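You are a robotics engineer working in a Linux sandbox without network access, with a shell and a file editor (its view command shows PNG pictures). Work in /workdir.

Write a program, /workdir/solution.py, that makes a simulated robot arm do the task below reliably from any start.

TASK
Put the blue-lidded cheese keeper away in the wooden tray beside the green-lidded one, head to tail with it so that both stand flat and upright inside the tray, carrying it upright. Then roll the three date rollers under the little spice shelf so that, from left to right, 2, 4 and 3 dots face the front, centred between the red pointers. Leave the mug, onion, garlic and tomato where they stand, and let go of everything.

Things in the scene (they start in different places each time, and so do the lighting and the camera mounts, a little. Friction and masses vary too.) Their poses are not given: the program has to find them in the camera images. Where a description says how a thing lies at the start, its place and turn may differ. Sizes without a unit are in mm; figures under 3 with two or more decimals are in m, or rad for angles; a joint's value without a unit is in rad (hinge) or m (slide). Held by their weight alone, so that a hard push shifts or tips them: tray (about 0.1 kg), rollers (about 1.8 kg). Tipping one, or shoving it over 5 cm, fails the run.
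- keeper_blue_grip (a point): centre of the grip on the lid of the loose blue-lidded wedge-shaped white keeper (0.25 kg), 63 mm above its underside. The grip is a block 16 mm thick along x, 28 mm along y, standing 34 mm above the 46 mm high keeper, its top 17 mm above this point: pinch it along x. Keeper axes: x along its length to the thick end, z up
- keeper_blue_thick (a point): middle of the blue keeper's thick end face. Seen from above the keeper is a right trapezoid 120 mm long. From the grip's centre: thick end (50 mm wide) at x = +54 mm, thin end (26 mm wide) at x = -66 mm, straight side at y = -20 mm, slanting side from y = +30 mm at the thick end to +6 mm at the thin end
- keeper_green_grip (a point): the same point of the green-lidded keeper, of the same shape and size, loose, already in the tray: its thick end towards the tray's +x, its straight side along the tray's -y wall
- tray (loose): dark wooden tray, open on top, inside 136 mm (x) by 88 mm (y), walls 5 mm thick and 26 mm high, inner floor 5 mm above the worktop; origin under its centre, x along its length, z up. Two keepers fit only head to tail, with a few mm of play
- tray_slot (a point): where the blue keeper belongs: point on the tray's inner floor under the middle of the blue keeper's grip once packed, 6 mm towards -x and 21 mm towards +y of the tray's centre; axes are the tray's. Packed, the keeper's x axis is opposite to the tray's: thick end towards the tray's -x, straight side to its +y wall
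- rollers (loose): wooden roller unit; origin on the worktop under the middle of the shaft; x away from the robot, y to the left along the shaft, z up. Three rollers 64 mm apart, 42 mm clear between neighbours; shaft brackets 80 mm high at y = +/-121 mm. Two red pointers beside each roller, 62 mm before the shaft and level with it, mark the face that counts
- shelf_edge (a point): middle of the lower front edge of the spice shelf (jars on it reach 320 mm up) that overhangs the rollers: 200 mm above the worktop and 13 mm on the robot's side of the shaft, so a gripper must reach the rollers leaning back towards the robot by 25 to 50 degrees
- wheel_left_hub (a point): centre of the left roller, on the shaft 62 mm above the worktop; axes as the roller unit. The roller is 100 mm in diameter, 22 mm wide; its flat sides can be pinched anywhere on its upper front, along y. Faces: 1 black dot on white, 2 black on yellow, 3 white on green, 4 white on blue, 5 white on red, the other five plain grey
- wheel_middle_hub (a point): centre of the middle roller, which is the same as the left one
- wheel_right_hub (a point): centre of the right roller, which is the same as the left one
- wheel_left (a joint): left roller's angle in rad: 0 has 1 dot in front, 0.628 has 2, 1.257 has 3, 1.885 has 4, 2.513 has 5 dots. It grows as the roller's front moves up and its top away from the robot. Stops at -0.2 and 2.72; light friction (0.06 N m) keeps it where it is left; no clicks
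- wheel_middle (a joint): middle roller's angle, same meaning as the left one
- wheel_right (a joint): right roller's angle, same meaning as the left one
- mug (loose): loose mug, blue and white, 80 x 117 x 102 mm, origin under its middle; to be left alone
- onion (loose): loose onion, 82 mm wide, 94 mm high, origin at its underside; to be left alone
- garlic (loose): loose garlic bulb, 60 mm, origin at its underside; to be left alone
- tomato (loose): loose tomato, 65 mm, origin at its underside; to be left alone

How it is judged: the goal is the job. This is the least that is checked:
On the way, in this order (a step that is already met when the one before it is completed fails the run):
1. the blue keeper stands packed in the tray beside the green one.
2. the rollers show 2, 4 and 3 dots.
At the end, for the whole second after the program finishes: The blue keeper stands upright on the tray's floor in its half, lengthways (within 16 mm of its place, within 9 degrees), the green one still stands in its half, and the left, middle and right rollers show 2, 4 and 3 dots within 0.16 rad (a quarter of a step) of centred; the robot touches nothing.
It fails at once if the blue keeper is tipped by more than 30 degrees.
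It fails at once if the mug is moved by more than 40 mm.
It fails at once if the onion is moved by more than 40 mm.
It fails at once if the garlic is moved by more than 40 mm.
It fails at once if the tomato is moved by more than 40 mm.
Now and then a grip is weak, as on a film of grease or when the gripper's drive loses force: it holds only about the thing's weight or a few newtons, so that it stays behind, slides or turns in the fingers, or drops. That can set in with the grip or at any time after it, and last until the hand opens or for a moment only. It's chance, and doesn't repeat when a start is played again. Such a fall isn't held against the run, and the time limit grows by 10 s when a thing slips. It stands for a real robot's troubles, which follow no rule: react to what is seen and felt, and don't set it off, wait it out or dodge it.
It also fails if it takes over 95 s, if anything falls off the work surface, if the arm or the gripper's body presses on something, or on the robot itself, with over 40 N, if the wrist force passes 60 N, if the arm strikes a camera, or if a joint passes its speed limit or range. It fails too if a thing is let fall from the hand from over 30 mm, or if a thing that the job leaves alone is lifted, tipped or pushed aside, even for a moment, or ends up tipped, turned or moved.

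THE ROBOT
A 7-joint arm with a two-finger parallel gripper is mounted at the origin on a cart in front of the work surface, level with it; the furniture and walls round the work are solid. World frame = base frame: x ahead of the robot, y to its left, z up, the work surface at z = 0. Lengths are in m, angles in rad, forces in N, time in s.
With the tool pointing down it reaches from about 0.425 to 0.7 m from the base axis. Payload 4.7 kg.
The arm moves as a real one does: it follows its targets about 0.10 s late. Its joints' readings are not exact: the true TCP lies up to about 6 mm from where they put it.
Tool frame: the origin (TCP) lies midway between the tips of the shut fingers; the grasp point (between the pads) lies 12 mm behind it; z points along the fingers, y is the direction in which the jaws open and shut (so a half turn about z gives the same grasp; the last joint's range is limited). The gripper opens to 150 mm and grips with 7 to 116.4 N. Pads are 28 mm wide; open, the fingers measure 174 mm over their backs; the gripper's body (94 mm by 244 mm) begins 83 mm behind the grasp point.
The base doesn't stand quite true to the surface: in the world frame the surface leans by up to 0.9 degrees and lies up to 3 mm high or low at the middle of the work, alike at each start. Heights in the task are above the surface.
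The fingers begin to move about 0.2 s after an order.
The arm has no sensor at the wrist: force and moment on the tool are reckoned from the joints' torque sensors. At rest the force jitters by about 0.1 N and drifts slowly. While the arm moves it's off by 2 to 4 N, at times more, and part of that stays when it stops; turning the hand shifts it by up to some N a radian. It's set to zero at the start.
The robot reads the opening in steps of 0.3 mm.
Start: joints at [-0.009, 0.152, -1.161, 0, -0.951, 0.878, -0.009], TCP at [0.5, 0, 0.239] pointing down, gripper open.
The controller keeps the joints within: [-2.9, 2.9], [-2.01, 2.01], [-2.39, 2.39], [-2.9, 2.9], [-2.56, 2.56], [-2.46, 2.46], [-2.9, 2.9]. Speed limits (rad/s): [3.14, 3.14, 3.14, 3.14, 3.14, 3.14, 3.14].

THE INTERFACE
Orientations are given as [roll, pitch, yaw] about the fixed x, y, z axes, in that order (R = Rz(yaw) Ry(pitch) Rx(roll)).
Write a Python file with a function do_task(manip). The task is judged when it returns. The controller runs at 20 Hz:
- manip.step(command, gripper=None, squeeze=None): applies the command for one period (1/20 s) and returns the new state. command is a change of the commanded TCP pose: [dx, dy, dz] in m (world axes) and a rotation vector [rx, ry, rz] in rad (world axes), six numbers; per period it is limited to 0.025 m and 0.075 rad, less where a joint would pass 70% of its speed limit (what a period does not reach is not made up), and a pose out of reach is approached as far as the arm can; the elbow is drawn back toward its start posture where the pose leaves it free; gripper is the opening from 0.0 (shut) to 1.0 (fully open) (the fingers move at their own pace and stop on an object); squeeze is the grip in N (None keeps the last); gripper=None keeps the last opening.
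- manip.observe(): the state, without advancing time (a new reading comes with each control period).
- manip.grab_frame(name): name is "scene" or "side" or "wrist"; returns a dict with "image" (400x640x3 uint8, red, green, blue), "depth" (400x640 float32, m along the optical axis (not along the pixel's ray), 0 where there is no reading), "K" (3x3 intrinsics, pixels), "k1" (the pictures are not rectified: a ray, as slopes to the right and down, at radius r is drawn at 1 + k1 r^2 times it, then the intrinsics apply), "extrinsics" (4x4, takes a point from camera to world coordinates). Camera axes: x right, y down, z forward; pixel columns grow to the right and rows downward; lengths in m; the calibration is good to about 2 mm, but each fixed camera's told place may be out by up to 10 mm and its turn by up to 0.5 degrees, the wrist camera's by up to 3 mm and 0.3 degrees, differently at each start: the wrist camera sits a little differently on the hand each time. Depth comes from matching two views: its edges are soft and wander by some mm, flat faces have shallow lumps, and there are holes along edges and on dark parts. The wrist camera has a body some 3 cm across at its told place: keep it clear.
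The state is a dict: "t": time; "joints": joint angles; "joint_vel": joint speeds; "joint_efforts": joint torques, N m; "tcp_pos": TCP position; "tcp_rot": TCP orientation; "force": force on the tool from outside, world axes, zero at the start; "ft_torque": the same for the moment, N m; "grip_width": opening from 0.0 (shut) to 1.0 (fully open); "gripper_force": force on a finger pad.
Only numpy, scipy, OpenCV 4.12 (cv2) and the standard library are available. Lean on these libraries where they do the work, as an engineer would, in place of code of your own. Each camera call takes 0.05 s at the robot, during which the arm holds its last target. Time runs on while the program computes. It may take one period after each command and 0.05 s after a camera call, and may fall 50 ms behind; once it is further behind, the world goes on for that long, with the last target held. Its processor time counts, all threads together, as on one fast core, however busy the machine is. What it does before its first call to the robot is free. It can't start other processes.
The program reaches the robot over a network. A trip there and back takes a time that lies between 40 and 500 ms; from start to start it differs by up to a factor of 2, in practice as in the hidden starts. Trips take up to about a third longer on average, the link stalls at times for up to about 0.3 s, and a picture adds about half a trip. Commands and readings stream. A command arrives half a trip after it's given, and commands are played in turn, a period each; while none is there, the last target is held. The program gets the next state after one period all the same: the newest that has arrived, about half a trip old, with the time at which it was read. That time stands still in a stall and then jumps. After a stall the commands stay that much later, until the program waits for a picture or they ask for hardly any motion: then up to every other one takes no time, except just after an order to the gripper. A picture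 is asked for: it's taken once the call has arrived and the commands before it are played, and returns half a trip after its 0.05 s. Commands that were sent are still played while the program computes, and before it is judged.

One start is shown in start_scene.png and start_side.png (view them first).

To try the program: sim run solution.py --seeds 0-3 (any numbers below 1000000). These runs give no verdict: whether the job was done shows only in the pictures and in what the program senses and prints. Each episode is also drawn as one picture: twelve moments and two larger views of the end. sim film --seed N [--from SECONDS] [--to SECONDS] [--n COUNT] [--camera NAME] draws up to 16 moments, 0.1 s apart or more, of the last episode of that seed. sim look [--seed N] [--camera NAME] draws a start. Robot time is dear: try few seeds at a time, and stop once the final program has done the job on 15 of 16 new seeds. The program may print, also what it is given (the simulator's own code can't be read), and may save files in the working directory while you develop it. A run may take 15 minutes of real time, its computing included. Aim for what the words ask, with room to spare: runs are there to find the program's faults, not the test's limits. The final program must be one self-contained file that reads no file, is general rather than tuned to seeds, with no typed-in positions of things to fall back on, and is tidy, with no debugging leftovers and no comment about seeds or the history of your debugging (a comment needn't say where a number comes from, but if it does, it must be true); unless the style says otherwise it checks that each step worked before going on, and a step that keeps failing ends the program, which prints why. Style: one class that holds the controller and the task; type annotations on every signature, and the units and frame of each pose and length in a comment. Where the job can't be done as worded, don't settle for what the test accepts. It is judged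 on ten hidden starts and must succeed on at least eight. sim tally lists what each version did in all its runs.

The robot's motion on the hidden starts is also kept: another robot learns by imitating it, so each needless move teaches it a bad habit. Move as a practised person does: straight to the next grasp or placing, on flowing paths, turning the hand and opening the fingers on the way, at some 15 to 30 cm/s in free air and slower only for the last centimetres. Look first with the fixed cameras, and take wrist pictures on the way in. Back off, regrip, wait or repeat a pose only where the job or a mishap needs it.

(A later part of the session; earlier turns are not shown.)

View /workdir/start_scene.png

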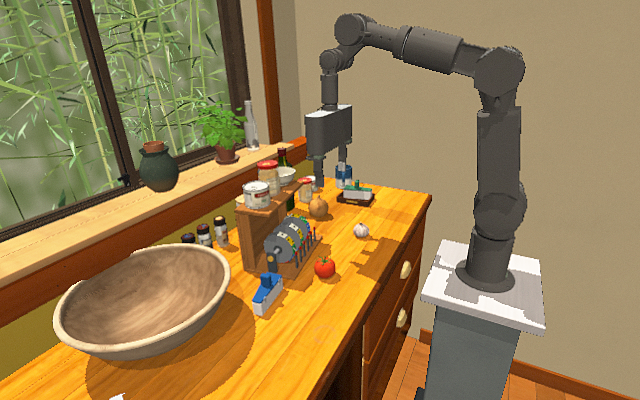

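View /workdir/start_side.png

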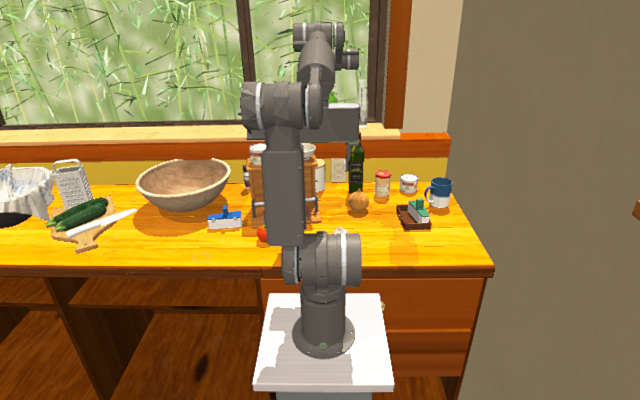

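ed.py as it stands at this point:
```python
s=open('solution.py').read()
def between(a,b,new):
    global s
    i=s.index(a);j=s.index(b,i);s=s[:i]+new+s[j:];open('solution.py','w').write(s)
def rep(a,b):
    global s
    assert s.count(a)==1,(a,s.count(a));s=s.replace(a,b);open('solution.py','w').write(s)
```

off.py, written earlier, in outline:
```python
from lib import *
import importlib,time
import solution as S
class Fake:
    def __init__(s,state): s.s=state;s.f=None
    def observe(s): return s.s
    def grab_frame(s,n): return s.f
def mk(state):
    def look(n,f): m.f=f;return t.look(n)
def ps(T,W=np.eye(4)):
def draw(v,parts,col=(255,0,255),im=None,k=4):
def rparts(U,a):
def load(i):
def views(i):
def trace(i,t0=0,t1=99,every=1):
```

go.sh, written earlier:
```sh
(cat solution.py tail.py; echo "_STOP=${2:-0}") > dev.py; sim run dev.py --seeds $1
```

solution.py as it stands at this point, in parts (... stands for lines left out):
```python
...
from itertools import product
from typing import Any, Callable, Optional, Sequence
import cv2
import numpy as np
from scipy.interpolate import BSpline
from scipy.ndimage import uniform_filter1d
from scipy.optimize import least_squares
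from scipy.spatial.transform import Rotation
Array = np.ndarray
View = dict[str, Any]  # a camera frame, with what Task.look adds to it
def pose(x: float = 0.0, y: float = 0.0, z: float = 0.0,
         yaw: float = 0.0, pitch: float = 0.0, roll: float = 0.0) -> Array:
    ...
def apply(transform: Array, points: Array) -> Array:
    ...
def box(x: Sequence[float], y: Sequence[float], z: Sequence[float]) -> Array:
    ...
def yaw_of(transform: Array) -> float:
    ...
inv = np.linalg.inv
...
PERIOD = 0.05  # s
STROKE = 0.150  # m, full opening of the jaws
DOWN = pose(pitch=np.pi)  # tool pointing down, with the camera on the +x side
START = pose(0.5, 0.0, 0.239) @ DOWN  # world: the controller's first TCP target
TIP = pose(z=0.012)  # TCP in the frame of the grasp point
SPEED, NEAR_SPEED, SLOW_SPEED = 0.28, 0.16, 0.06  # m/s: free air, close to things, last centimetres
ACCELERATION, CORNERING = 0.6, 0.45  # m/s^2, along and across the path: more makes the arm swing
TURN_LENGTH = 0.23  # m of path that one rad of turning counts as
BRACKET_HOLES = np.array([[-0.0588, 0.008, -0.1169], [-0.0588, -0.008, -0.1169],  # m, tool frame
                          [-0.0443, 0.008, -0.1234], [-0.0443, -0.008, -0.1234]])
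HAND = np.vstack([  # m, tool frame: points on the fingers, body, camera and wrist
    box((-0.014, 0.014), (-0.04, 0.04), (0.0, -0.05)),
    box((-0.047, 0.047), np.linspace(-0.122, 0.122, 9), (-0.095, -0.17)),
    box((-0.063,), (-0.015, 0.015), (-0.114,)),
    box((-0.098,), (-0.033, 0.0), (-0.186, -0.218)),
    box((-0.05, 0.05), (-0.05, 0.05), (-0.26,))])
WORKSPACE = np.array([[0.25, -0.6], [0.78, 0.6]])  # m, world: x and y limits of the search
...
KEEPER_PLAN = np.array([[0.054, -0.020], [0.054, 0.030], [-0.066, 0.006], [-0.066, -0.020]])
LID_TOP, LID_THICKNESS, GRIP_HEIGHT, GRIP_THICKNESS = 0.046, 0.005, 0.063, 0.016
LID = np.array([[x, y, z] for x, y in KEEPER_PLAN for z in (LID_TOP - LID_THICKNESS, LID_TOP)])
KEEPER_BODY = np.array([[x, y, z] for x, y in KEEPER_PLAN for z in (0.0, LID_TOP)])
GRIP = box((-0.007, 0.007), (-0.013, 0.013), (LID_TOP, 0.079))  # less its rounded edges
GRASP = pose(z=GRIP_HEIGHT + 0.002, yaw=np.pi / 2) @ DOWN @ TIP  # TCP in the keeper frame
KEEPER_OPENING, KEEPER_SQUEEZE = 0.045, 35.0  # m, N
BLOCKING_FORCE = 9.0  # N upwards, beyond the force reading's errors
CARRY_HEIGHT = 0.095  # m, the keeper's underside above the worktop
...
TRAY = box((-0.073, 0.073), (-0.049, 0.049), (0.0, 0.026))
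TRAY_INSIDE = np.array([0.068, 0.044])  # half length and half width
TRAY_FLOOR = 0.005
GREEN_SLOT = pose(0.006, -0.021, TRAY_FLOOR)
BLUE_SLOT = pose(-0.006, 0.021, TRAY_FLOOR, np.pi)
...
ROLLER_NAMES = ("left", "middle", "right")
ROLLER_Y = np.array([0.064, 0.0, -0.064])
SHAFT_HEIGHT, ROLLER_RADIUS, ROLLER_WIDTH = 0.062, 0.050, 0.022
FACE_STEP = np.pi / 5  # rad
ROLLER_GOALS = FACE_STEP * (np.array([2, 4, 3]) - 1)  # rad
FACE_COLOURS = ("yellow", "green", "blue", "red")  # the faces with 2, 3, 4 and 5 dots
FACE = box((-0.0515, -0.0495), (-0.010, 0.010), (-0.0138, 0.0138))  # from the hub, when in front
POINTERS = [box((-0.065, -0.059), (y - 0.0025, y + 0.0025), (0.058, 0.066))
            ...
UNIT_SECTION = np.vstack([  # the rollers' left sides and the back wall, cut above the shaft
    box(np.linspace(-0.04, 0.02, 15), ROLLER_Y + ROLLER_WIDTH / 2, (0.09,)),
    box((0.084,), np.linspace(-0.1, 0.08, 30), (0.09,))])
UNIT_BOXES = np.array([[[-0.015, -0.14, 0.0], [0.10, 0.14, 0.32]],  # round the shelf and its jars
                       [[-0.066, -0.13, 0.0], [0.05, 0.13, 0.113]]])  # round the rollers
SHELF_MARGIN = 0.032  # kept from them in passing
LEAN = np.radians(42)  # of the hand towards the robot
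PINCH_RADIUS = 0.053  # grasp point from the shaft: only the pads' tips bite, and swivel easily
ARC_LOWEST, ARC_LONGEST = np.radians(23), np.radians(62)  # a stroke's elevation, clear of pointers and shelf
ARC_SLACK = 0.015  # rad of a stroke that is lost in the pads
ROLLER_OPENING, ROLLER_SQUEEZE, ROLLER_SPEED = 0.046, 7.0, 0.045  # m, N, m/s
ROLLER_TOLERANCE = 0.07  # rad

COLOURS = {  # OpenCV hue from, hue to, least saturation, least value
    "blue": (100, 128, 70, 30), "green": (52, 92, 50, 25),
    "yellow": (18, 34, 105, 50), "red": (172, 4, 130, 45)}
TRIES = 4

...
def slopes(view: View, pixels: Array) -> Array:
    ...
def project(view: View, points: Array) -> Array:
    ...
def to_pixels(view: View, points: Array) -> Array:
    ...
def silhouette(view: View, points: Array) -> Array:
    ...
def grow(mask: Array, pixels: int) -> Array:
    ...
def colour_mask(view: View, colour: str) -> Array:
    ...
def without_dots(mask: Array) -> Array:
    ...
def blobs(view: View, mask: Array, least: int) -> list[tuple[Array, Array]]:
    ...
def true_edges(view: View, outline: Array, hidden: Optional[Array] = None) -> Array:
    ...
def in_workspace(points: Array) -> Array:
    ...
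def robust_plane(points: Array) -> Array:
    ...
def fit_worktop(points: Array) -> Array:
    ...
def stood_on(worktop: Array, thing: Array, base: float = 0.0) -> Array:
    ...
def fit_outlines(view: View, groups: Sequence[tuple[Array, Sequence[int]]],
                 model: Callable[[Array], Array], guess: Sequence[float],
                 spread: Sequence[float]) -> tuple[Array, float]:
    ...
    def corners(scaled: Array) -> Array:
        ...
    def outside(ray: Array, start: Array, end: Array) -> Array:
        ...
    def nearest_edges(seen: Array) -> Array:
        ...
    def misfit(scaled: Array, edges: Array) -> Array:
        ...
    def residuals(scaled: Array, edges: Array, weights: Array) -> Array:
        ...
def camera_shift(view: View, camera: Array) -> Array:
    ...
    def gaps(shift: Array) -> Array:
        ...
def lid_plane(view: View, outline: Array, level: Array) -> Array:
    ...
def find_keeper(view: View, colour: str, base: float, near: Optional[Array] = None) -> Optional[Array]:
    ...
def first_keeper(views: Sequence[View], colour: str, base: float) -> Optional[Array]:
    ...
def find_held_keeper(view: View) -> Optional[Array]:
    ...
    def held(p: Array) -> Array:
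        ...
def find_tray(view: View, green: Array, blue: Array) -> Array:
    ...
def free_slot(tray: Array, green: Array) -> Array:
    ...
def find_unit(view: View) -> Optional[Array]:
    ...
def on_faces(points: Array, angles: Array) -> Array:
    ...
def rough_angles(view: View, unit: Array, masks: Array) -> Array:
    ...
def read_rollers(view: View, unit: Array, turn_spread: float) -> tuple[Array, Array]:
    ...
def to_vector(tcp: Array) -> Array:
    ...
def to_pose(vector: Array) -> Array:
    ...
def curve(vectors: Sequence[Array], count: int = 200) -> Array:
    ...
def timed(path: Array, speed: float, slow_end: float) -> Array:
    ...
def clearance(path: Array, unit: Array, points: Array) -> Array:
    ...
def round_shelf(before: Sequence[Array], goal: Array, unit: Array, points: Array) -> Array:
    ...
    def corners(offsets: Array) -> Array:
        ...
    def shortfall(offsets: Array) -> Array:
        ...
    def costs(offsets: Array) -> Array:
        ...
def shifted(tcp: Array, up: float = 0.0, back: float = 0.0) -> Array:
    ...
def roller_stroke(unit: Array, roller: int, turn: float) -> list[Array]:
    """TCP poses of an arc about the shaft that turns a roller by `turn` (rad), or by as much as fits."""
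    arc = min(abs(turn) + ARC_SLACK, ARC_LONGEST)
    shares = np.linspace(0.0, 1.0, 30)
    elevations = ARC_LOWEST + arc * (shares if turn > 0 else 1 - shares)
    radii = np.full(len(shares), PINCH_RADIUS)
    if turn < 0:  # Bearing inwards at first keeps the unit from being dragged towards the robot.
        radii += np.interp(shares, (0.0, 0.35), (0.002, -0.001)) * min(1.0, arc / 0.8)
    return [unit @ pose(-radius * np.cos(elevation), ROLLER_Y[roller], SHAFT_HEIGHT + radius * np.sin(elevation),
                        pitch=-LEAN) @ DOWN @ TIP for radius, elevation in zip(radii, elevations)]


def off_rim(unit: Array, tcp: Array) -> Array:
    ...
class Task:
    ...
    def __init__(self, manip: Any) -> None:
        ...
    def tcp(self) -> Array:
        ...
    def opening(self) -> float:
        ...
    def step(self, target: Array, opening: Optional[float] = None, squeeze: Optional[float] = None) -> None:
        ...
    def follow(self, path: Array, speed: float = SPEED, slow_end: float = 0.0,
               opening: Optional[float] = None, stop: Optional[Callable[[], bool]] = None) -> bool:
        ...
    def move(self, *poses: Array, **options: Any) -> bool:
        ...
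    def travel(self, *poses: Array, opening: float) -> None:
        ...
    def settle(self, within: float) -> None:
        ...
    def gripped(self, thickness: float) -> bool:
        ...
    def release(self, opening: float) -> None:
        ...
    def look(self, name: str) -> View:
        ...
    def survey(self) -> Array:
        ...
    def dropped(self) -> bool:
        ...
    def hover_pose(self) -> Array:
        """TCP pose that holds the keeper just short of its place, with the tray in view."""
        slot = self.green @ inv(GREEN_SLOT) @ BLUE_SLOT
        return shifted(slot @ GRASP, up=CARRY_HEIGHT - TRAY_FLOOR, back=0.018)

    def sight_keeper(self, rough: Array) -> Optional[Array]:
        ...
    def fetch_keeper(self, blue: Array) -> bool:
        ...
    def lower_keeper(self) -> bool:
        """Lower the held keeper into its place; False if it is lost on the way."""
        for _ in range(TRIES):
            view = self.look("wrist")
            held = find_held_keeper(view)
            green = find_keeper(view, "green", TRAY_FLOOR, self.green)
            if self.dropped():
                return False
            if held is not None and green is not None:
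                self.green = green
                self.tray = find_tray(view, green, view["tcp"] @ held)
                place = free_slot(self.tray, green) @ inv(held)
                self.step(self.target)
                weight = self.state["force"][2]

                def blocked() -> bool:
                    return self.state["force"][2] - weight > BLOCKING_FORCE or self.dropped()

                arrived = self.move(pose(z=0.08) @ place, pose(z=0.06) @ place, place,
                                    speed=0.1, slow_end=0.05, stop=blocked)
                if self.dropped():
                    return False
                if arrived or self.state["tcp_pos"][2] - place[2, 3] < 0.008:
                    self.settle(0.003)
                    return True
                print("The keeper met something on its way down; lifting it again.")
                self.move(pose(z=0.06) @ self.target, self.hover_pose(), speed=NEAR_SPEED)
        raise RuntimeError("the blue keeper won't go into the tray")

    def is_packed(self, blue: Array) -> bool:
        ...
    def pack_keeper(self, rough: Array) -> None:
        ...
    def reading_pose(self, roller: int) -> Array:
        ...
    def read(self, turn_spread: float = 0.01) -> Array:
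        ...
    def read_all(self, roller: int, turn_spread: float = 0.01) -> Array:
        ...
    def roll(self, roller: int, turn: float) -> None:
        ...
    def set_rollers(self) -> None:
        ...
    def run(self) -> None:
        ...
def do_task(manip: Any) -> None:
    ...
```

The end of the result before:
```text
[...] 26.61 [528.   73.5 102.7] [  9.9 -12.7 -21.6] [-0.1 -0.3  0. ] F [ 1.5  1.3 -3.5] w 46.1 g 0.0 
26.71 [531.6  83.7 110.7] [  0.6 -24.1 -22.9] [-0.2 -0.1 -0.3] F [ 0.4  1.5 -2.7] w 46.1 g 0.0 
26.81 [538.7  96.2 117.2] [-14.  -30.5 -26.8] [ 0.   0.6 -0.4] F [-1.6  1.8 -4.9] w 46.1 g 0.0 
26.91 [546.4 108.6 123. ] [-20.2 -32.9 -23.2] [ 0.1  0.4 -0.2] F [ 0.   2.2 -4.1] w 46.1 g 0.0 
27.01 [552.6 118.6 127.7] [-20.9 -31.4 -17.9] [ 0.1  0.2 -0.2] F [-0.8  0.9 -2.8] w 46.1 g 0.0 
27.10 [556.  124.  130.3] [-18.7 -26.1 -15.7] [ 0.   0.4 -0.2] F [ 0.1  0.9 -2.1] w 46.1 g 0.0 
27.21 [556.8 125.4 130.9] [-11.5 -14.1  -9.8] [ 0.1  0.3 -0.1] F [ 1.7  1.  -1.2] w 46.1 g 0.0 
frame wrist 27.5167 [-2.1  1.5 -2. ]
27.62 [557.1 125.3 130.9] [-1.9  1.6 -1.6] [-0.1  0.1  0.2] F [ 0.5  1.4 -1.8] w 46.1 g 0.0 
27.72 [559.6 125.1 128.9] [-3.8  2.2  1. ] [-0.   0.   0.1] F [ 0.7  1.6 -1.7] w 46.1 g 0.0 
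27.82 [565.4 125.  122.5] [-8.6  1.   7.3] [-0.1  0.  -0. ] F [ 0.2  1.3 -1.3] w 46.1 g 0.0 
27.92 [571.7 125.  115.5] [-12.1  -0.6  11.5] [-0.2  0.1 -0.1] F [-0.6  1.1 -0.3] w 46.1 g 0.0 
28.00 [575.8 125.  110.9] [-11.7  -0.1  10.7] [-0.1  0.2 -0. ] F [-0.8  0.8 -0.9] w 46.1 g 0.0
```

```bash
cd /workdir; python3 - <<'E'
from ed import *
rep("ARC_SLACK = 0.015  # rad of a stroke that is lost in the pads\n","ARC_SLACK = 0.03  # rad of a stroke that is lost before the roller turns\nARC_GAIN_UP, ARC_GAIN_DOWN = 1.06, 0.99  # rad of the roller for each further rad of a stroke\n")
rep("arc = min(abs(turn) + ARC_SLACK, ARC_LONGEST)","arc = min(abs(turn) / (ARC_GAIN_UP if turn > 0 else ARC_GAIN_DOWN) + ARC_SLACK, ARC_LONGEST)")
rep("ROLLER_TOLERANCE = 0.07","ROLLER_TOLERANCE = 0.09")
rep('''self.move(pose(z=0.08) @ place, pose(z=0.06) @ place, place,
                                    speed=0.1, slow_end=0.05, stop=blocked)''','''self.move(pose(z=0.06) @ place, pose(z=0.02) @ place, place,
                                    speed=0.075, slow_end=0.03, stop=blocked)''')
rep("back=0.018)","back=0.012)")
E
rm data/r*.pkl; sh go.sh 5-8;python3 -c "
from off import *
for i in range(4): print(descent(i))"
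```

```text
seed 5: ran (27.32 s, 0.18 s of it while the program computed)
  peaks (forces smoothed over 0.04 s; joint_speed as a share of its limit): {'wrist_N': 9.43, 'joint_speed': 0.23}
  printed:
    rec 2
    held [-0.3  0.3  0.9  0.   0.  -0. ]
    t 11.2 packed [ 1.   0.6  0.  -0.2 -0.   0. ] green [  2.4 -21.8   5.   -0.3   0.   -0. ]
      t 13.3 read [ 0.903 -0.822  0.72 ] [ -8.4 -15.1   0. ]
      t 17.9 read [ 0.91     nan -0.024] [ 0.8 -0.7 -0.2]
      t 21.7 read [   nan  0.006 -0.012] [-0.4  0.  -0.3]
      t 26.0 read [-0.024  0.017 -0.03 ] [-0.5  0.6  0.6]
seed 6: ran (29.94 s, 0.48 s of it while the program computed)
  peaks (forces smoothed over 0.04 s; joint_speed as a share of its limit): {'wrist_N': 9.78, 'joint_speed': 0.38}
  printed:
    rec 1
    held [-0.4  0.3  1.5  0.   0.  -0.1]
    t 12.2 packed [ 0.4  0.4  0.2 -0.   0.   0. ] green [  7.4 -22.9   5.    0.1   0.   -0. ]
      t 15.1 read [ 0.884 -0.975  0.586] [-12.5 -13.2  -0.4]
      t 19.9 read [0.893   nan 0.021] [ 0.7 -1.6 -0.2]
      t 24.3 read [  nan 0.012 0.03 ] [ 0.3 -1.1 -0.3]
      t 28.6 read [0.014 0.034 0.029] [-0.9  0.7  0.6]
seed 7: ran (28.17 s, 0.48 s of it while the program computed)
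  peaks (forces smoothed over 0.04 s; joint_speed as a share of its limit): {'wrist_N': 11.95, 'joint_speed': 0.3}
  printed:
    rec 0
    held [-0.2  0.8  0.9 -0.   0.   0. ]
    t 12.0 packed [ 0.9 -0.5 -0.1 -0.2 -0.  -0. ] green [  7.2 -22.8   5.   -0.2   0.    0. ]
      t 14.3 read [ 0.769 -0.519  0.881] [ 2.  -9.1  0.5]
      t 19.3 read [0.775   nan 0.002] [-0.7 -1.3 -0.5]
      t 22.9 read [   nan  0.011 -0.017] [ 1.2 -0.5 -0.1]
      t 26.8 read [ 0.024  0.027 -0.013] [-1.4  0.7  0.7]
seed 8: ran (37.13 s, 0.57 s of it while the program computed)
  peaks (forces smoothed over 0.04 s; joint_speed as a share of its limit): {'wrist_N': 10.47, 'joint_speed': 0.38}
  printed:
    rec 3
    held [-0.6  0.   0.4 -0.   0.   0. ]
    t 11.7 packed [ 1.5  0.1  0.1 -0.3 -0.  -0. ] green [  2.9 -22.2   5.    0.4   0.    0. ]
      t 14.0 read [ 0.7   -0.891  0.765] [-15.4   0.2   0.6]
      t 19.3 read [0.687   nan 0.123] [-0.4 -2.9 -0.9]
      t 23.5 read [  nan   nan 0.112] [ 2.1 -1.1 -0.3]
      t 27.8 read [   nan -0.891  0.09 ] [ 1.5 -0.7  0.5]
      t 31.7 read [   nan -0.074  0.059] [ 3.9 -2.1  0.7]
      t 35.7 read [ 0.031 -0.017  0.088] [-2.8  0.7  1. ]
seed 5 drawn, picture: /workdir/pics/film_25_5.png
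seed 6 drawn, picture: /workdir/pics/film_25_6.png
seed 7 drawn, picture: /workdir/pics/film_25_7.png
seed 8 drawn, picture: /workdir/pics/film_25_8.png
4 run
60:(1.0,1.6) 52:(0.4,0.5) 46:(0.2,0.0) 38:(0.0,-0.1) 30:(-0.1,0.0) 21:(0.0,-0.1) 12:(0.0,-0.1) 5:(-0.1,-0.0) Fz -1.6 max 0.0
60:(1.0,2.1) 52:(0.5,1.0) 46:(0.2,0.3) 38:(0.0,-0.0) 30:(-0.1,0.0) 21:(0.0,-0.0) 12:(0.1,-0.0) 5:(-0.1,0.0) Fz -2.0 max 20.1
60:(0.6,1.3) 52:(0.3,0.5) 46:(0.2,0.1) 38:(0.1,-0.1) 30:(-0.0,0.0) 21:(0.1,-0.0) 12:(0.1,-0.1) 5:(-0.0,-0.0) Fz -2.2 max 0.3
60:(0.5,1.8) 52:(0.2,0.6) 46:(0.1,0.1) 38:(0.0,-0.1) 30:(-0.1,0.0) 21:(0.1,-0.1) 12:(0.1,-0.1) 5:(-0.0,-0.0) Fz -2.6 max -0.1
```

```bash
cd /workdir; python3 -c "
from off import *
trace(1,9.3,11.2,1);print();trace(3,15.3,18.2,2);print();trace(3,20.4,22.3,1);print();trace(3,24.8,26.5,2)"
```

```text
 9.30 [ 608.7 -162.5  126. ] [ 3.4  7.4 19.4] [-0.1 -0.1  0.3] F [ 1.8 -7.4 -0.3] w 15.7 g 35.0 
 9.38 [ 608.5 -163.4  122.4] [ 4.6  6.4 17.6] [-0.1 -0.3  0.3] F [ 2.8 -7.8 -1.9] w 15.7 g 35.0 
 9.42 [ 608.2 -164.1  118.7] [ 4.4  5.4 17.3] [-0.1 -0.3  0.3] F [ 3.6 -8.5 -2.5] w 15.7 g 35.0 
 9.47 [ 608.  -164.8  115. ] [ 3.1  4.6 16.4] [-0.1 -0.2  0.2] F [ 2.  -8.5 -2.5] w 15.7 g 35.0 
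 9.52 [ 607.8 -165.4  111.3] [ 2.   3.9 15.8] [-0.1 -0.   0.2] F [ 2.  -8.1 -1.9] w 15.7 g 35.0 
 9.57 [ 607.6 -165.9  107.6] [ 1.4  3.2 15.4] [-0.1  0.   0.1] F [ 2.8 -7.5 -1.2] w 15.7 g 35.0 
 9.62 [ 607.5 -166.3  103.9] [ 1.1  2.4 15.1] [-0.1  0.   0.1] F [ 2.5 -7.5 -1.2] w 15.7 g 35.0 
 9.67 [ 607.4 -166.6  100.1] [ 0.9  1.7 15. ] [-0.  0.  0.] F [ 2.6 -7.9 -1.4] w 15.7 g 35.0 
 9.71 [ 607.4 -166.7   96.4] [ 0.7  1.4 15.5] [-0. -0.  0.] F [ 1.9 -7.  -1.5] w 15.7 g 35.0 
 9.77 [ 607.4 -166.7   92.6] [ 0.4  0.9 14.8] [ 0. -0.  0.] F [ 2.3 -7.3 -1.9] w 15.7 g 35.0 
 9.81 [ 607.4 -166.7   89. ] [ 0.3  0.5 15.2] [ 0. -0. -0.] F [ 1.9 -6.9 -1.8] w 15.7 g 35.0 
 9.87 [ 607.4 -166.7   85.6] [ 0.1  0.1 14.2] [ 0. -0. -0.] F [ 1.5 -6.6 -2.2] w 15.7 g 35.0 
 9.92 [ 607.4 -166.7   82.5] [ 0.  -0.  13.5] [ 0. -0. -0.] F [ 1.  -6.3 -2.3] w 15.7 g 35.0 
 9.97 [ 607.4 -166.7   79.5] [ 0.  -0.  12.7] [ 0. -0. -0.] F [ 1.4 -5.7 -2.4] w 15.7 g 35.0 
10.02 [ 607.4 -166.7   76.5] [-0.   0.  12.1] [ 0.  0. -0.] F [ 1.7 -5.2 -2.3] w 15.7 g 35.0 
10.07 [ 607.4 -166.7   73.5] [-0.1  0.  11.6] [ 0.  0. -0.] F [ 1.4 -4.3 -1.6] w 15.7 g 35.0 
10.11 [ 607.4 -166.7   70.5] [-0.1  0.  12. ] [ 0.  0. -0.] F [ 0.8 -4.9 -1.3] w 15.7 g 35.0 
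10.17 [ 607.4 -166.7   67.5] [-0.   0.  11.5] [ 0.  0. -0.] F [ 1.2 -5.7 -0.8] w 15.7 g 35.0 
10.21 [ 607.4 -166.7   64.5] [ 0. -0. 12.] [ 0. -0. -0.] F [ 1.4 -6.3 -0.4] w 15.7 g 35.0 
10.27 [ 607.4 -166.7   61.5] [ 0.1 -0.  11.5] [ 0. -0. -0.] F [ 1.8 -6.4 -1.4] w 15.7 g 35.0 
10.32 [ 607.4 -166.7   58.9] [ 0.1 -0.  11.1] [ 0. -0. -0.] F [ 1.2 -6.4 -1. ] w 15.7 g 35.0 
10.36 [ 607.4 -166.7   57.2] [ 0.  -0.  10.3] [ 0. -0. -0.] F [ 0.9 -6.5 -1. ] w 15.7 g 35.0 
10.42 [ 607.4 -166.7   56.4] [ 0.  -0.   7.6] [ 0. -0. -0.] F [ 0.4 -7.1 -1. ] w 15.7 g 35.0 
10.47 [ 607.4 -166.7   56.3] [-0.1  0.   4.3] [ 0.  0. -0.] F [ 1.5 -6.3 -1.4] w 15.7 g 35.0 
10.48 [ 607.4 -166.7   56.3] [-0.1  0.   3.9] [ 0.  0. -0.] F [ 1.6 -6.2 -1.2] w 15.7 g 35.0 
10.48 [ 607.4 -166.7   56.3] [-0.1  0.   3.9] [ 0.  0. -0.] F [ 1.6 -6.2 -1.2] w 15.7 g 35.0 
10.62 [ 607.4 -166.7   56.3] [-0.  -0.1  0.9] [ 0.  0. -0.] F [-0.7 -7.8 20.1] w 15.7 g 35.0 
10.68 [ 607.4 -166.7   56.3] [ 0.1 -0.1  0.9] [-0. -0. -0.] F [ 0.7 -7.3  4. ] w 15.7 g 35.0 0.3
10.72 [ 607.4 -166.7   56.3] [ 0.1 -0.1  0.9] [-0. -0. -0.] F [ 0.5 -6.9  4.7] w 15.7 g 35.0 
10.77 [ 607.4 -166.7   56.3] [ 0.1 -0.1  0.9] [-0. -0. -0.] F [ 0.4 -6.9  5. ] w 15.7 g 35.0 
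10.82 [ 607.4 -166.7   56.3] [ 0.1 -0.1  0.9] [-0. -0. -0.] F [ 0.5 -6.8  5.5] w 15.7 g 35.0 
10.87 [ 607.4 -166.7   56.3] [ 0.1 -0.1  0.9] [-0. -0. -0.] F [ 0.5 -6.8  5.9] w 15.7 g 35.0 
10.92 [ 607.4 -166.7   56.3] [ 0.1 -0.1  0.9] [-0. -0. -0.] F [ 0.4 -6.8  7.8] w 15.7 g 35.0 
10.97 [ 607.4 -166.7   56.3] [ 0.  -0.1  0.6] [ 0. -0. -0.] F [ 0.7 -7.   3.3] w 17.4 g 0.0 
11.02 [ 607.4 -166.7   56.3] [-0.4  0.1 -0.5] [ 0.   0.1 -0. ] F [ 0.5 -6.6  1.2] w 23.3 g 0.0 
11.07 [ 607.4 -166.7   56.5] [-1.   0.3 -1.6] [ 0.1  0.2 -0. ] F [ 0.4 -6.9  1.1] w 34.6 g 0.0 
11.12 [ 607.4 -166.7   57.5] [-0.9  0.2 -2.5] [ 0.1  0.2 -0. ] F [ 0.6 -7.   1.7] w 40.8 g 0.0 
11.16 [ 607.4 -166.7   59.8] [-0.5  0.1 -4.6] [ 0.   0.1 -0. ] F [ 1.2 -6.8  1.9] w 43.3 g 0.0 

15.34 [538.9  28.7 104.4] [-3.5 -0.1  2.1] [-0.   0.1  0. ] F [-1.3  1.3 -2.5] w 46.1 g 0.0 
15.39 [538.9  28.7 104.4] [-2.1 -0.1  0.4] [-0.   0.1  0. ] F [-1.   1.3 -3.6] w 46.1 g 0.0 0.0
15.45 [538.9  28.7 104.4] [-1.  -0.1 -0.6] [-0.   0.1  0. ] F [-0.6  1.4 -3.3] w 46.1 g 0.0 
15.54 [538.9  28.7 104.4] [-0.2  0.  -0.7] [-0.  0.  0.] F [-0.9  1.4 -3.3] w 46.1 g 0.0 
15.63 [538.9  28.7 104.4] [ 0.1  0.  -0.3] [-0. -0.  0.] F [-0.9  1.5 -3.2] w 44.4 g 0.0 
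15.74 [538.9  28.7 104.4] [ 0.1  0.  -0.4] [-0. -0.  0.] F [-0.9  1.5 -3.5] w 25.6 g 0.0 
15.84 [538.9  28.7 104.4] [ 0.1  0.  -0.3] [-0. -0.  0.] F [-1.   1.2 -3.3] w 21.9 g 7.0 
15.94 [537.9  28.7 103.7] [1.2 0.  0.4] [-0. -0.  0.] F [-0.8  1.2 -3.1] w 21.9 g 7.0 
16.05 [534.8  28.7 101.5] [4.2 0.  2.5] [ 0. -0. -0.] F [-0.8  1.2 -3.3] w 21.9 g 7.0 
16.14 [531.3  28.7  98.7] [ 7.4 -0.   5.5] [ 0.  -0.1 -0.1] F [ 1.8  2.8 -9. ] w 21.9 g 7.0 
16.23 [528.1  28.6  95.5] [ 9.4 -0.4  8.5] [ 0.1 -0.4 -0.1] F [ 2.2  2.9 -5.7] w 21.9 g 7.0 
16.34 [524.8  28.6  92.5] [11.  -0.5 10.8] [ 0.1 -0.8 -0.1] F [1.5 2.3 0. ] w 21.9 g 7.0 
16.44 [521.5  28.6  89.5] [12.  -0.5 12.3] [ 0.1 -1.1 -0.1] F [-1.8  1.   6.2] w 21.9 g 7.0 
16.54 [518.4  28.6  86.1] [12.  -0.4 13.3] [ 0.1 -1.1 -0.1] F [-2.1  1.2  6.9] w 21.9 g 7.0 
16.63 [515.7  28.5  82.5] [11.5 -0.4 13.7] [ 0.1 -1.1 -0.1] F [-2.3  2.   7. ] w 21.9 g 7.0 
16.74 [513.3  28.5  78.7] [10.1 -0.4 13.1] [ 0.1 -1.  -0.1] F [-2.9  1.8  6.4] w 21.9 g 7.0 
16.84 [511.5  28.5  75.1] [ 8.8 -0.4 12.2] [ 0.1 -0.9 -0.1] F [-3.9  1.3  5.7] w 21.9 g 7.0 
16.94 [510.8  28.5  73.6] [ 6.6 -0.3  9.1] [ 0.1 -0.7 -0.1] F [-3.4  1.5  3.9] w 21.9 g 7.0 
17.04 [510.7  28.5  73.4] [ 4.7 -0.3  5.9] [ 0.1 -0.7 -0.1] F [-2.3  1.8  2.1] w 21.9 g 7.0 
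17.13 [510.7  28.5  73.4] [ 4.3 -0.3  5.1] [ 0.1 -0.7 -0.1] F [-2.2  2.3  2.6] w 21.9 g 7.0 
17.24 [510.7  28.5  73.4] [ 4.3 -0.3  5. ] [ 0.1 -0.7 -0.1] F [-2.8  2.1  3.1] w 21.9 g 7.0 
17.34 [510.7  28.5  73.4] [ 4.3 -0.3  4.9] [ 0.1 -0.7 -0.1] F [-2.9  2.1  3. ] w 21.9 g 7.0 
17.44 [510.7  28.5  73.4] [ 4.3 -0.3  5. ] [ 0.1 -0.7 -0.1] F [-2.9  2.2  3. ] w 21.9 g 7.0 
17.54 [510.7  28.5  73.4] [ 4.3 -0.3  5. ] [ 0.1 -0.7 -0.1] F [-2.9  2.2  3. ] w 21.9 g 7.0 
17.60 [510.7  28.5  73.4] [ 4.3 -0.3  5. ] [ 0.1 -0.7 -0.1] F [-2.9  2.1  3. ] w 21.9 g 7.0 0.3066666666666667
17.73 [510.7  28.5  73.4] [ 4.3 -0.3  5. ] [ 0.1 -0.7 -0.1] F [-2.9  2.1  2.9] w 21.9 g 7.0 
17.84 [510.7  28.5  73.4] [ 4.3 -0.3  5. ] [ 0.1 -0.7 -0.1] F [-2.9  2.2  2.9] w 21.9 g 7.0 
17.93 [510.7  28.5  73.4] [ 4.3 -0.3  5. ] [ 0.1 -0.7 -0.1] F [-3.   2.1  3. ] w 21.9 g 7.0 
18.05 [510.7  28.5  73.4] [ 2.1 -0.7  2.4] [ 0.1 -0.4 -0.1] F [-0.5  2.5 -4. ] w 32.3 g 0.0 
18.13 [509.9  28.5  74.4] [ 2.3 -0.8  0.6] [ 0.  -0.3 -0.1] F [ 0.4  1.9 -3.5] w 43.6 g 0.0 

20.44 [511.8  26.3  82.7] [-5.8 -2.3  0.7] [-0.1  0.3 -0.2] F [-1.3 -0.  -3.7] w 46.1 g 0.0 
20.48 [511.8  26.3  82.7] [-4.2 -1.7 -0.5] [-0.1  0.3 -0.1] F [-1.  -0.4 -3.5] w 46.1 g 0.0 
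20.52 [511.8  26.3  82.7] [-3.1 -1.3 -1.5] [-0.   0.3 -0.1] F [-1.3 -0.5 -4. ] w 46.1 g 0.0 0.0
20.52 [511.8  26.3  82.7] [-3.1 -1.3 -1.5] [-0.   0.3 -0.1] F [-1.3 -0.5 -4. ] w 46.1 g 0.0 
20.52 [511.8  26.3  82.7] [-3.1 -1.3 -1.5] [-0.   0.3 -0.1] F [-1.3 -0.5 -4. ] w 46.1 g 0.0 
20.52 [511.8  26.3  82.7] [-3.1 -1.3 -1.5] [-0.   0.3 -0.1] F [-1.3 -0.5 -4. ] w 46.1 g 0.0 
20.74 [511.8  26.3  82.7] [-0.4 -0.5 -1. ] [ 0.   0.1 -0.1] F [-1.7  0.6 -4.1] w 46.1 g 0.0 
20.79 [511.8  26.3  82.7] [-0.3 -0.5 -0.8] [ 0.1  0.  -0.1] F [-1.7  0.5 -4.1] w 43.6 g 0.0 
20.84 [511.8  26.3  82.7] [-0.3 -0.5 -0.8] [ 0.1  0.  -0.1] F [-1.9  0.6 -3.9] w 35.7 g 0.0 
20.89 [511.8  26.3  82.7] [-0.2 -0.4 -0.7] [ 0.1  0.  -0.1] F [-2.8  0.2 -4.7] w 25.6 g 6.2 
20.94 [511.8  26.3  82.7] [-0.2  0.6 -0.6] [-0.1  0.   0.2] F [-2.9  0.6 -2.8] w 21.9 g 7.0 
20.99 [511.8  26.3  82.7] [-0.2  0.6 -0.7] [-0.1  0.   0.2] F [-3.7 -0.3 -2.4] w 21.9 g 7.0 
21.04 [511.7  26.3  82.4] [-0.1  0.6 -0.4] [-0.1  0.   0.2] F [-3.9  0.1 -2.3] w 21.9 g 7.0 
21.10 [511.4  26.3  81.6] [0.2 0.6 0.4] [-0.1  0.   0.2] F [-4.1  0.1 -2. ] w 21.9 g 7.0 
21.15 [511.   26.3  80.2] [0.7 0.6 1.9] [-0.   0.   0.1] F [-4.   0.  -2.2] w 21.9 g 7.0 
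21.19 [510.1  26.3  78.4] [1.6 0.6 3.6] [-0.   0.   0.1] F [-3.7 -0.1 -2.2] w 21.9 g 7.0 
21.23 [509.3  26.3  76.8] [2.4 0.6 5.3] [-0.   0.   0.1] F [-3.7 -0.  -2.2] w 21.9 g 7.0 
21.28 [508.8  26.3  75.6] [2.9 0.6 6.4] [0.  0.  0.1] F [-3.7 -0.1 -2.4] w 21.9 g 7.0 
21.34 [508.6  26.3  75.2] [3.1 0.6 6.8] [0.  0.  0.1] F [-6.1  0.1 -1.4] w 21.9 g 7.0 
21.39 [508.6  26.3  75.2] [3.5 0.6 6.9] [ 0.  -0.1  0.1] F [-5.2  0.2 -3.2] w 21.9 g 7.0 
21.44 [508.6  26.3  75.2] [4.  0.5 7.1] [ 0.  -0.2  0. ] F [-5.7 -0.  -4.2] w 21.9 g 7.0 
21.49 [508.6  26.3  75.2] [4.6 0.6 7.1] [ 0.  -0.4  0. ] F [-5.4 -0.3 -2.2] w 21.9 g 7.0 
21.53 [508.6  26.3  75.2] [4.9 0.6 6.8] [ 0.  -0.5  0. ] F [-5.4 -0.4 -1. ] w 21.9 g 7.0 
21.59 [508.6  26.3  75.2] [5.  0.7 6.4] [ 0.1 -0.7  0. ] F [-6.4 -0.8  1.2] w 21.9 g 7.1 
21.64 [508.6  26.3  75.2] [5.  0.7 6.1] [ 0.1 -0.7  0. ] F [-6.9 -0.7  2. ] w 21.9 g 7.1 
21.70 [508.6  26.3  75.2] [5.  0.7 6.1] [ 0.1 -0.7  0. ] F [-6.8 -0.7  2.1] w 21.9 g 7.1 
21.74 [508.6  26.3  75.2] [5.  0.7 6.1] [ 0.1 -0.7  0. ] F [-6.8 -0.6  2.4] w 21.9 g 7.1 
21.80 [508.6  26.3  75.2] [5.1 0.7 6.1] [ 0.1 -0.7  0. ] F [-6.8 -0.7  2.4] w 21.9 g 7.1 
21.85 [508.6  26.3  75.2] [5.1 0.7 6.1] [ 0.1 -0.7  0. ] F [-6.9 -0.7  2.4] w 21.9 g 7.1 
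21.88 [508.6  26.3  75.2] [5.1 0.7 6.1] [ 0.1 -0.7  0. ] F [-7.  -0.6  2.4] w 21.9 g 7.1 
21.95 [508.6  26.3  75.2] [5.1 0.7 6.1] [ 0.1 -0.7  0. ] F [-7.  -0.7  2.4] w 21.9 g 7.1 
21.99 [508.6  26.3  75.2] [5.1 0.7 6.1] [ 0.1 -0.7  0. ] F [-7.  -0.7  2.5] w 21.9 g 7.1 
22.04 [508.6  26.3  75.2] [5.1 0.7 6.1] [ 0.1 -0.7  0. ] F [-7.  -0.7  2.4] w 21.9 g 7.1 0.3066666666666667
22.10 [508.6  26.3  75.2] [5.1 0.7 6.1] [ 0.1 -0.7  0. ] F [-7.1 -0.6  2.5] w 21.9 g 7.1 
22.14 [508.6  26.3  75.2] [5.1 0.7 6.1] [ 0.1 -0.7  0. ] F [-7.  -0.7  2.4] w 21.9 g 7.1 
22.19 [508.6  26.3  75.2] [5.1 0.7 6.1] [ 0.1 -0.7  0. ] F [-7.  -0.7  2.4] w 21.9 g 7.1 
22.24 [508.6  26.3  75.2] [5.1 0.7 6.1] [ 0.1 -0.7  0. ] F [-7.  -0.7  2.5] w 21.9 g 7.1 
22.29 [508.6  26.3  75.2] [5.1 0.7 6. ] [ 0.2 -0.7 -0. ] F [-1.6  0.3 -2.6] w 22.8 g 0.0 

24.88 [513.3  25.4  82.8] [-0.9 -1.  -1.5] [ 0.   0.1 -0.2] F [-0.5  0.6 -3. ] w 46.1 g 0.0 
24.97 [513.3  25.4  82.8] [-0.3 -0.9 -0.9] [ 0.1  0.1 -0.2] F [-0.3  1.1 -3.2] w 46.1 g 0.0 
25.07 [513.3  25.4  82.8] [-0.2 -0.8 -0.7] [ 0.1  0.  -0.2] F [-0.3  0.7 -3.3] w 35.7 g 0.0 
25.18 [513.3  25.4  82.8] [-0.2  0.7 -0.6] [-0.2  0.   0.3] F [-2.3 -0.6 -0.5] w 21.9 g 7.0 
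25.26 [513.2  25.4  82.5] [-0.1  0.7 -0.4] [-0.1  0.   0.2] F [-2.7  0.1 -1.2] w 21.9 g 7.0 
25.37 [512.5  25.4  80.3] [0.6 0.7 1.8] [-0.   0.   0.1] F [-2.6 -0.2 -1.4] w 21.9 g 7.0 
25.47 [510.9  25.4  77. ] [2.3 0.6 5. ] [-0.   0.   0.1] F [-5.8  0.8 -0.2] w 21.9 g 7.1 
25.57 [510.3  25.4  75.8] [3.9 0.5 6.6] [-0.  -0.3  0.1] F [-4.1 -0.5 -1.9] w 21.9 g 7.0 
25.66 [510.3  25.4  75.7] [4.2 0.6 6. ] [ 0.  -0.5  0.1] F [-5.3 -0.9  1.8] w 22.2 g 7.1 
25.77 [510.3  25.4  75.7] [4.2 0.6 5.3] [ 0.1 -0.6  0. ] F [-6.  -0.5  3.3] w 22.2 g 7.1 
25.88 [510.3  25.4  75.7] [4.2 0.6 5.3] [ 0.1 -0.6  0. ] F [-6.  -0.5  3.5] w 22.2 g 7.1 
25.97 [510.3  25.4  75.7] [4.2 0.6 5.3] [ 0.1 -0.6  0. ] F [-6.2 -0.4  3.7] w 22.2 g 7.1 
26.06 [510.3  25.4  75.7] [4.2 0.6 5.3] [ 0.1 -0.6  0. ] F [-6.2 -0.5  3.7] w 22.2 g 7.1 
26.06 [510.3  25.4  75.7] [4.2 0.6 5.3] [ 0.1 -0.6  0. ] F [-6.2 -0.5  3.7] w 22.2 g 7.1 
26.27 [510.3  25.4  75.7] [4.2 0.6 5.3] [ 0.1 -0.6  0. ] F [-6.1 -0.4  3.6] w 22.2 g 7.1 0.3066666666666667
26.37 [510.3  25.4  75.7] [4.2 0.6 5.3] [ 0.1 -0.6  0. ] F [-6.1 -0.4  3.6] w 22.2 g 7.1 
26.46 [510.3  25.4  75.7] [4.2 0.6 5.3] [ 0.1 -0.6  0. ] F [-6.1 -0.5  3.7] w 22.2 g 7.1
```

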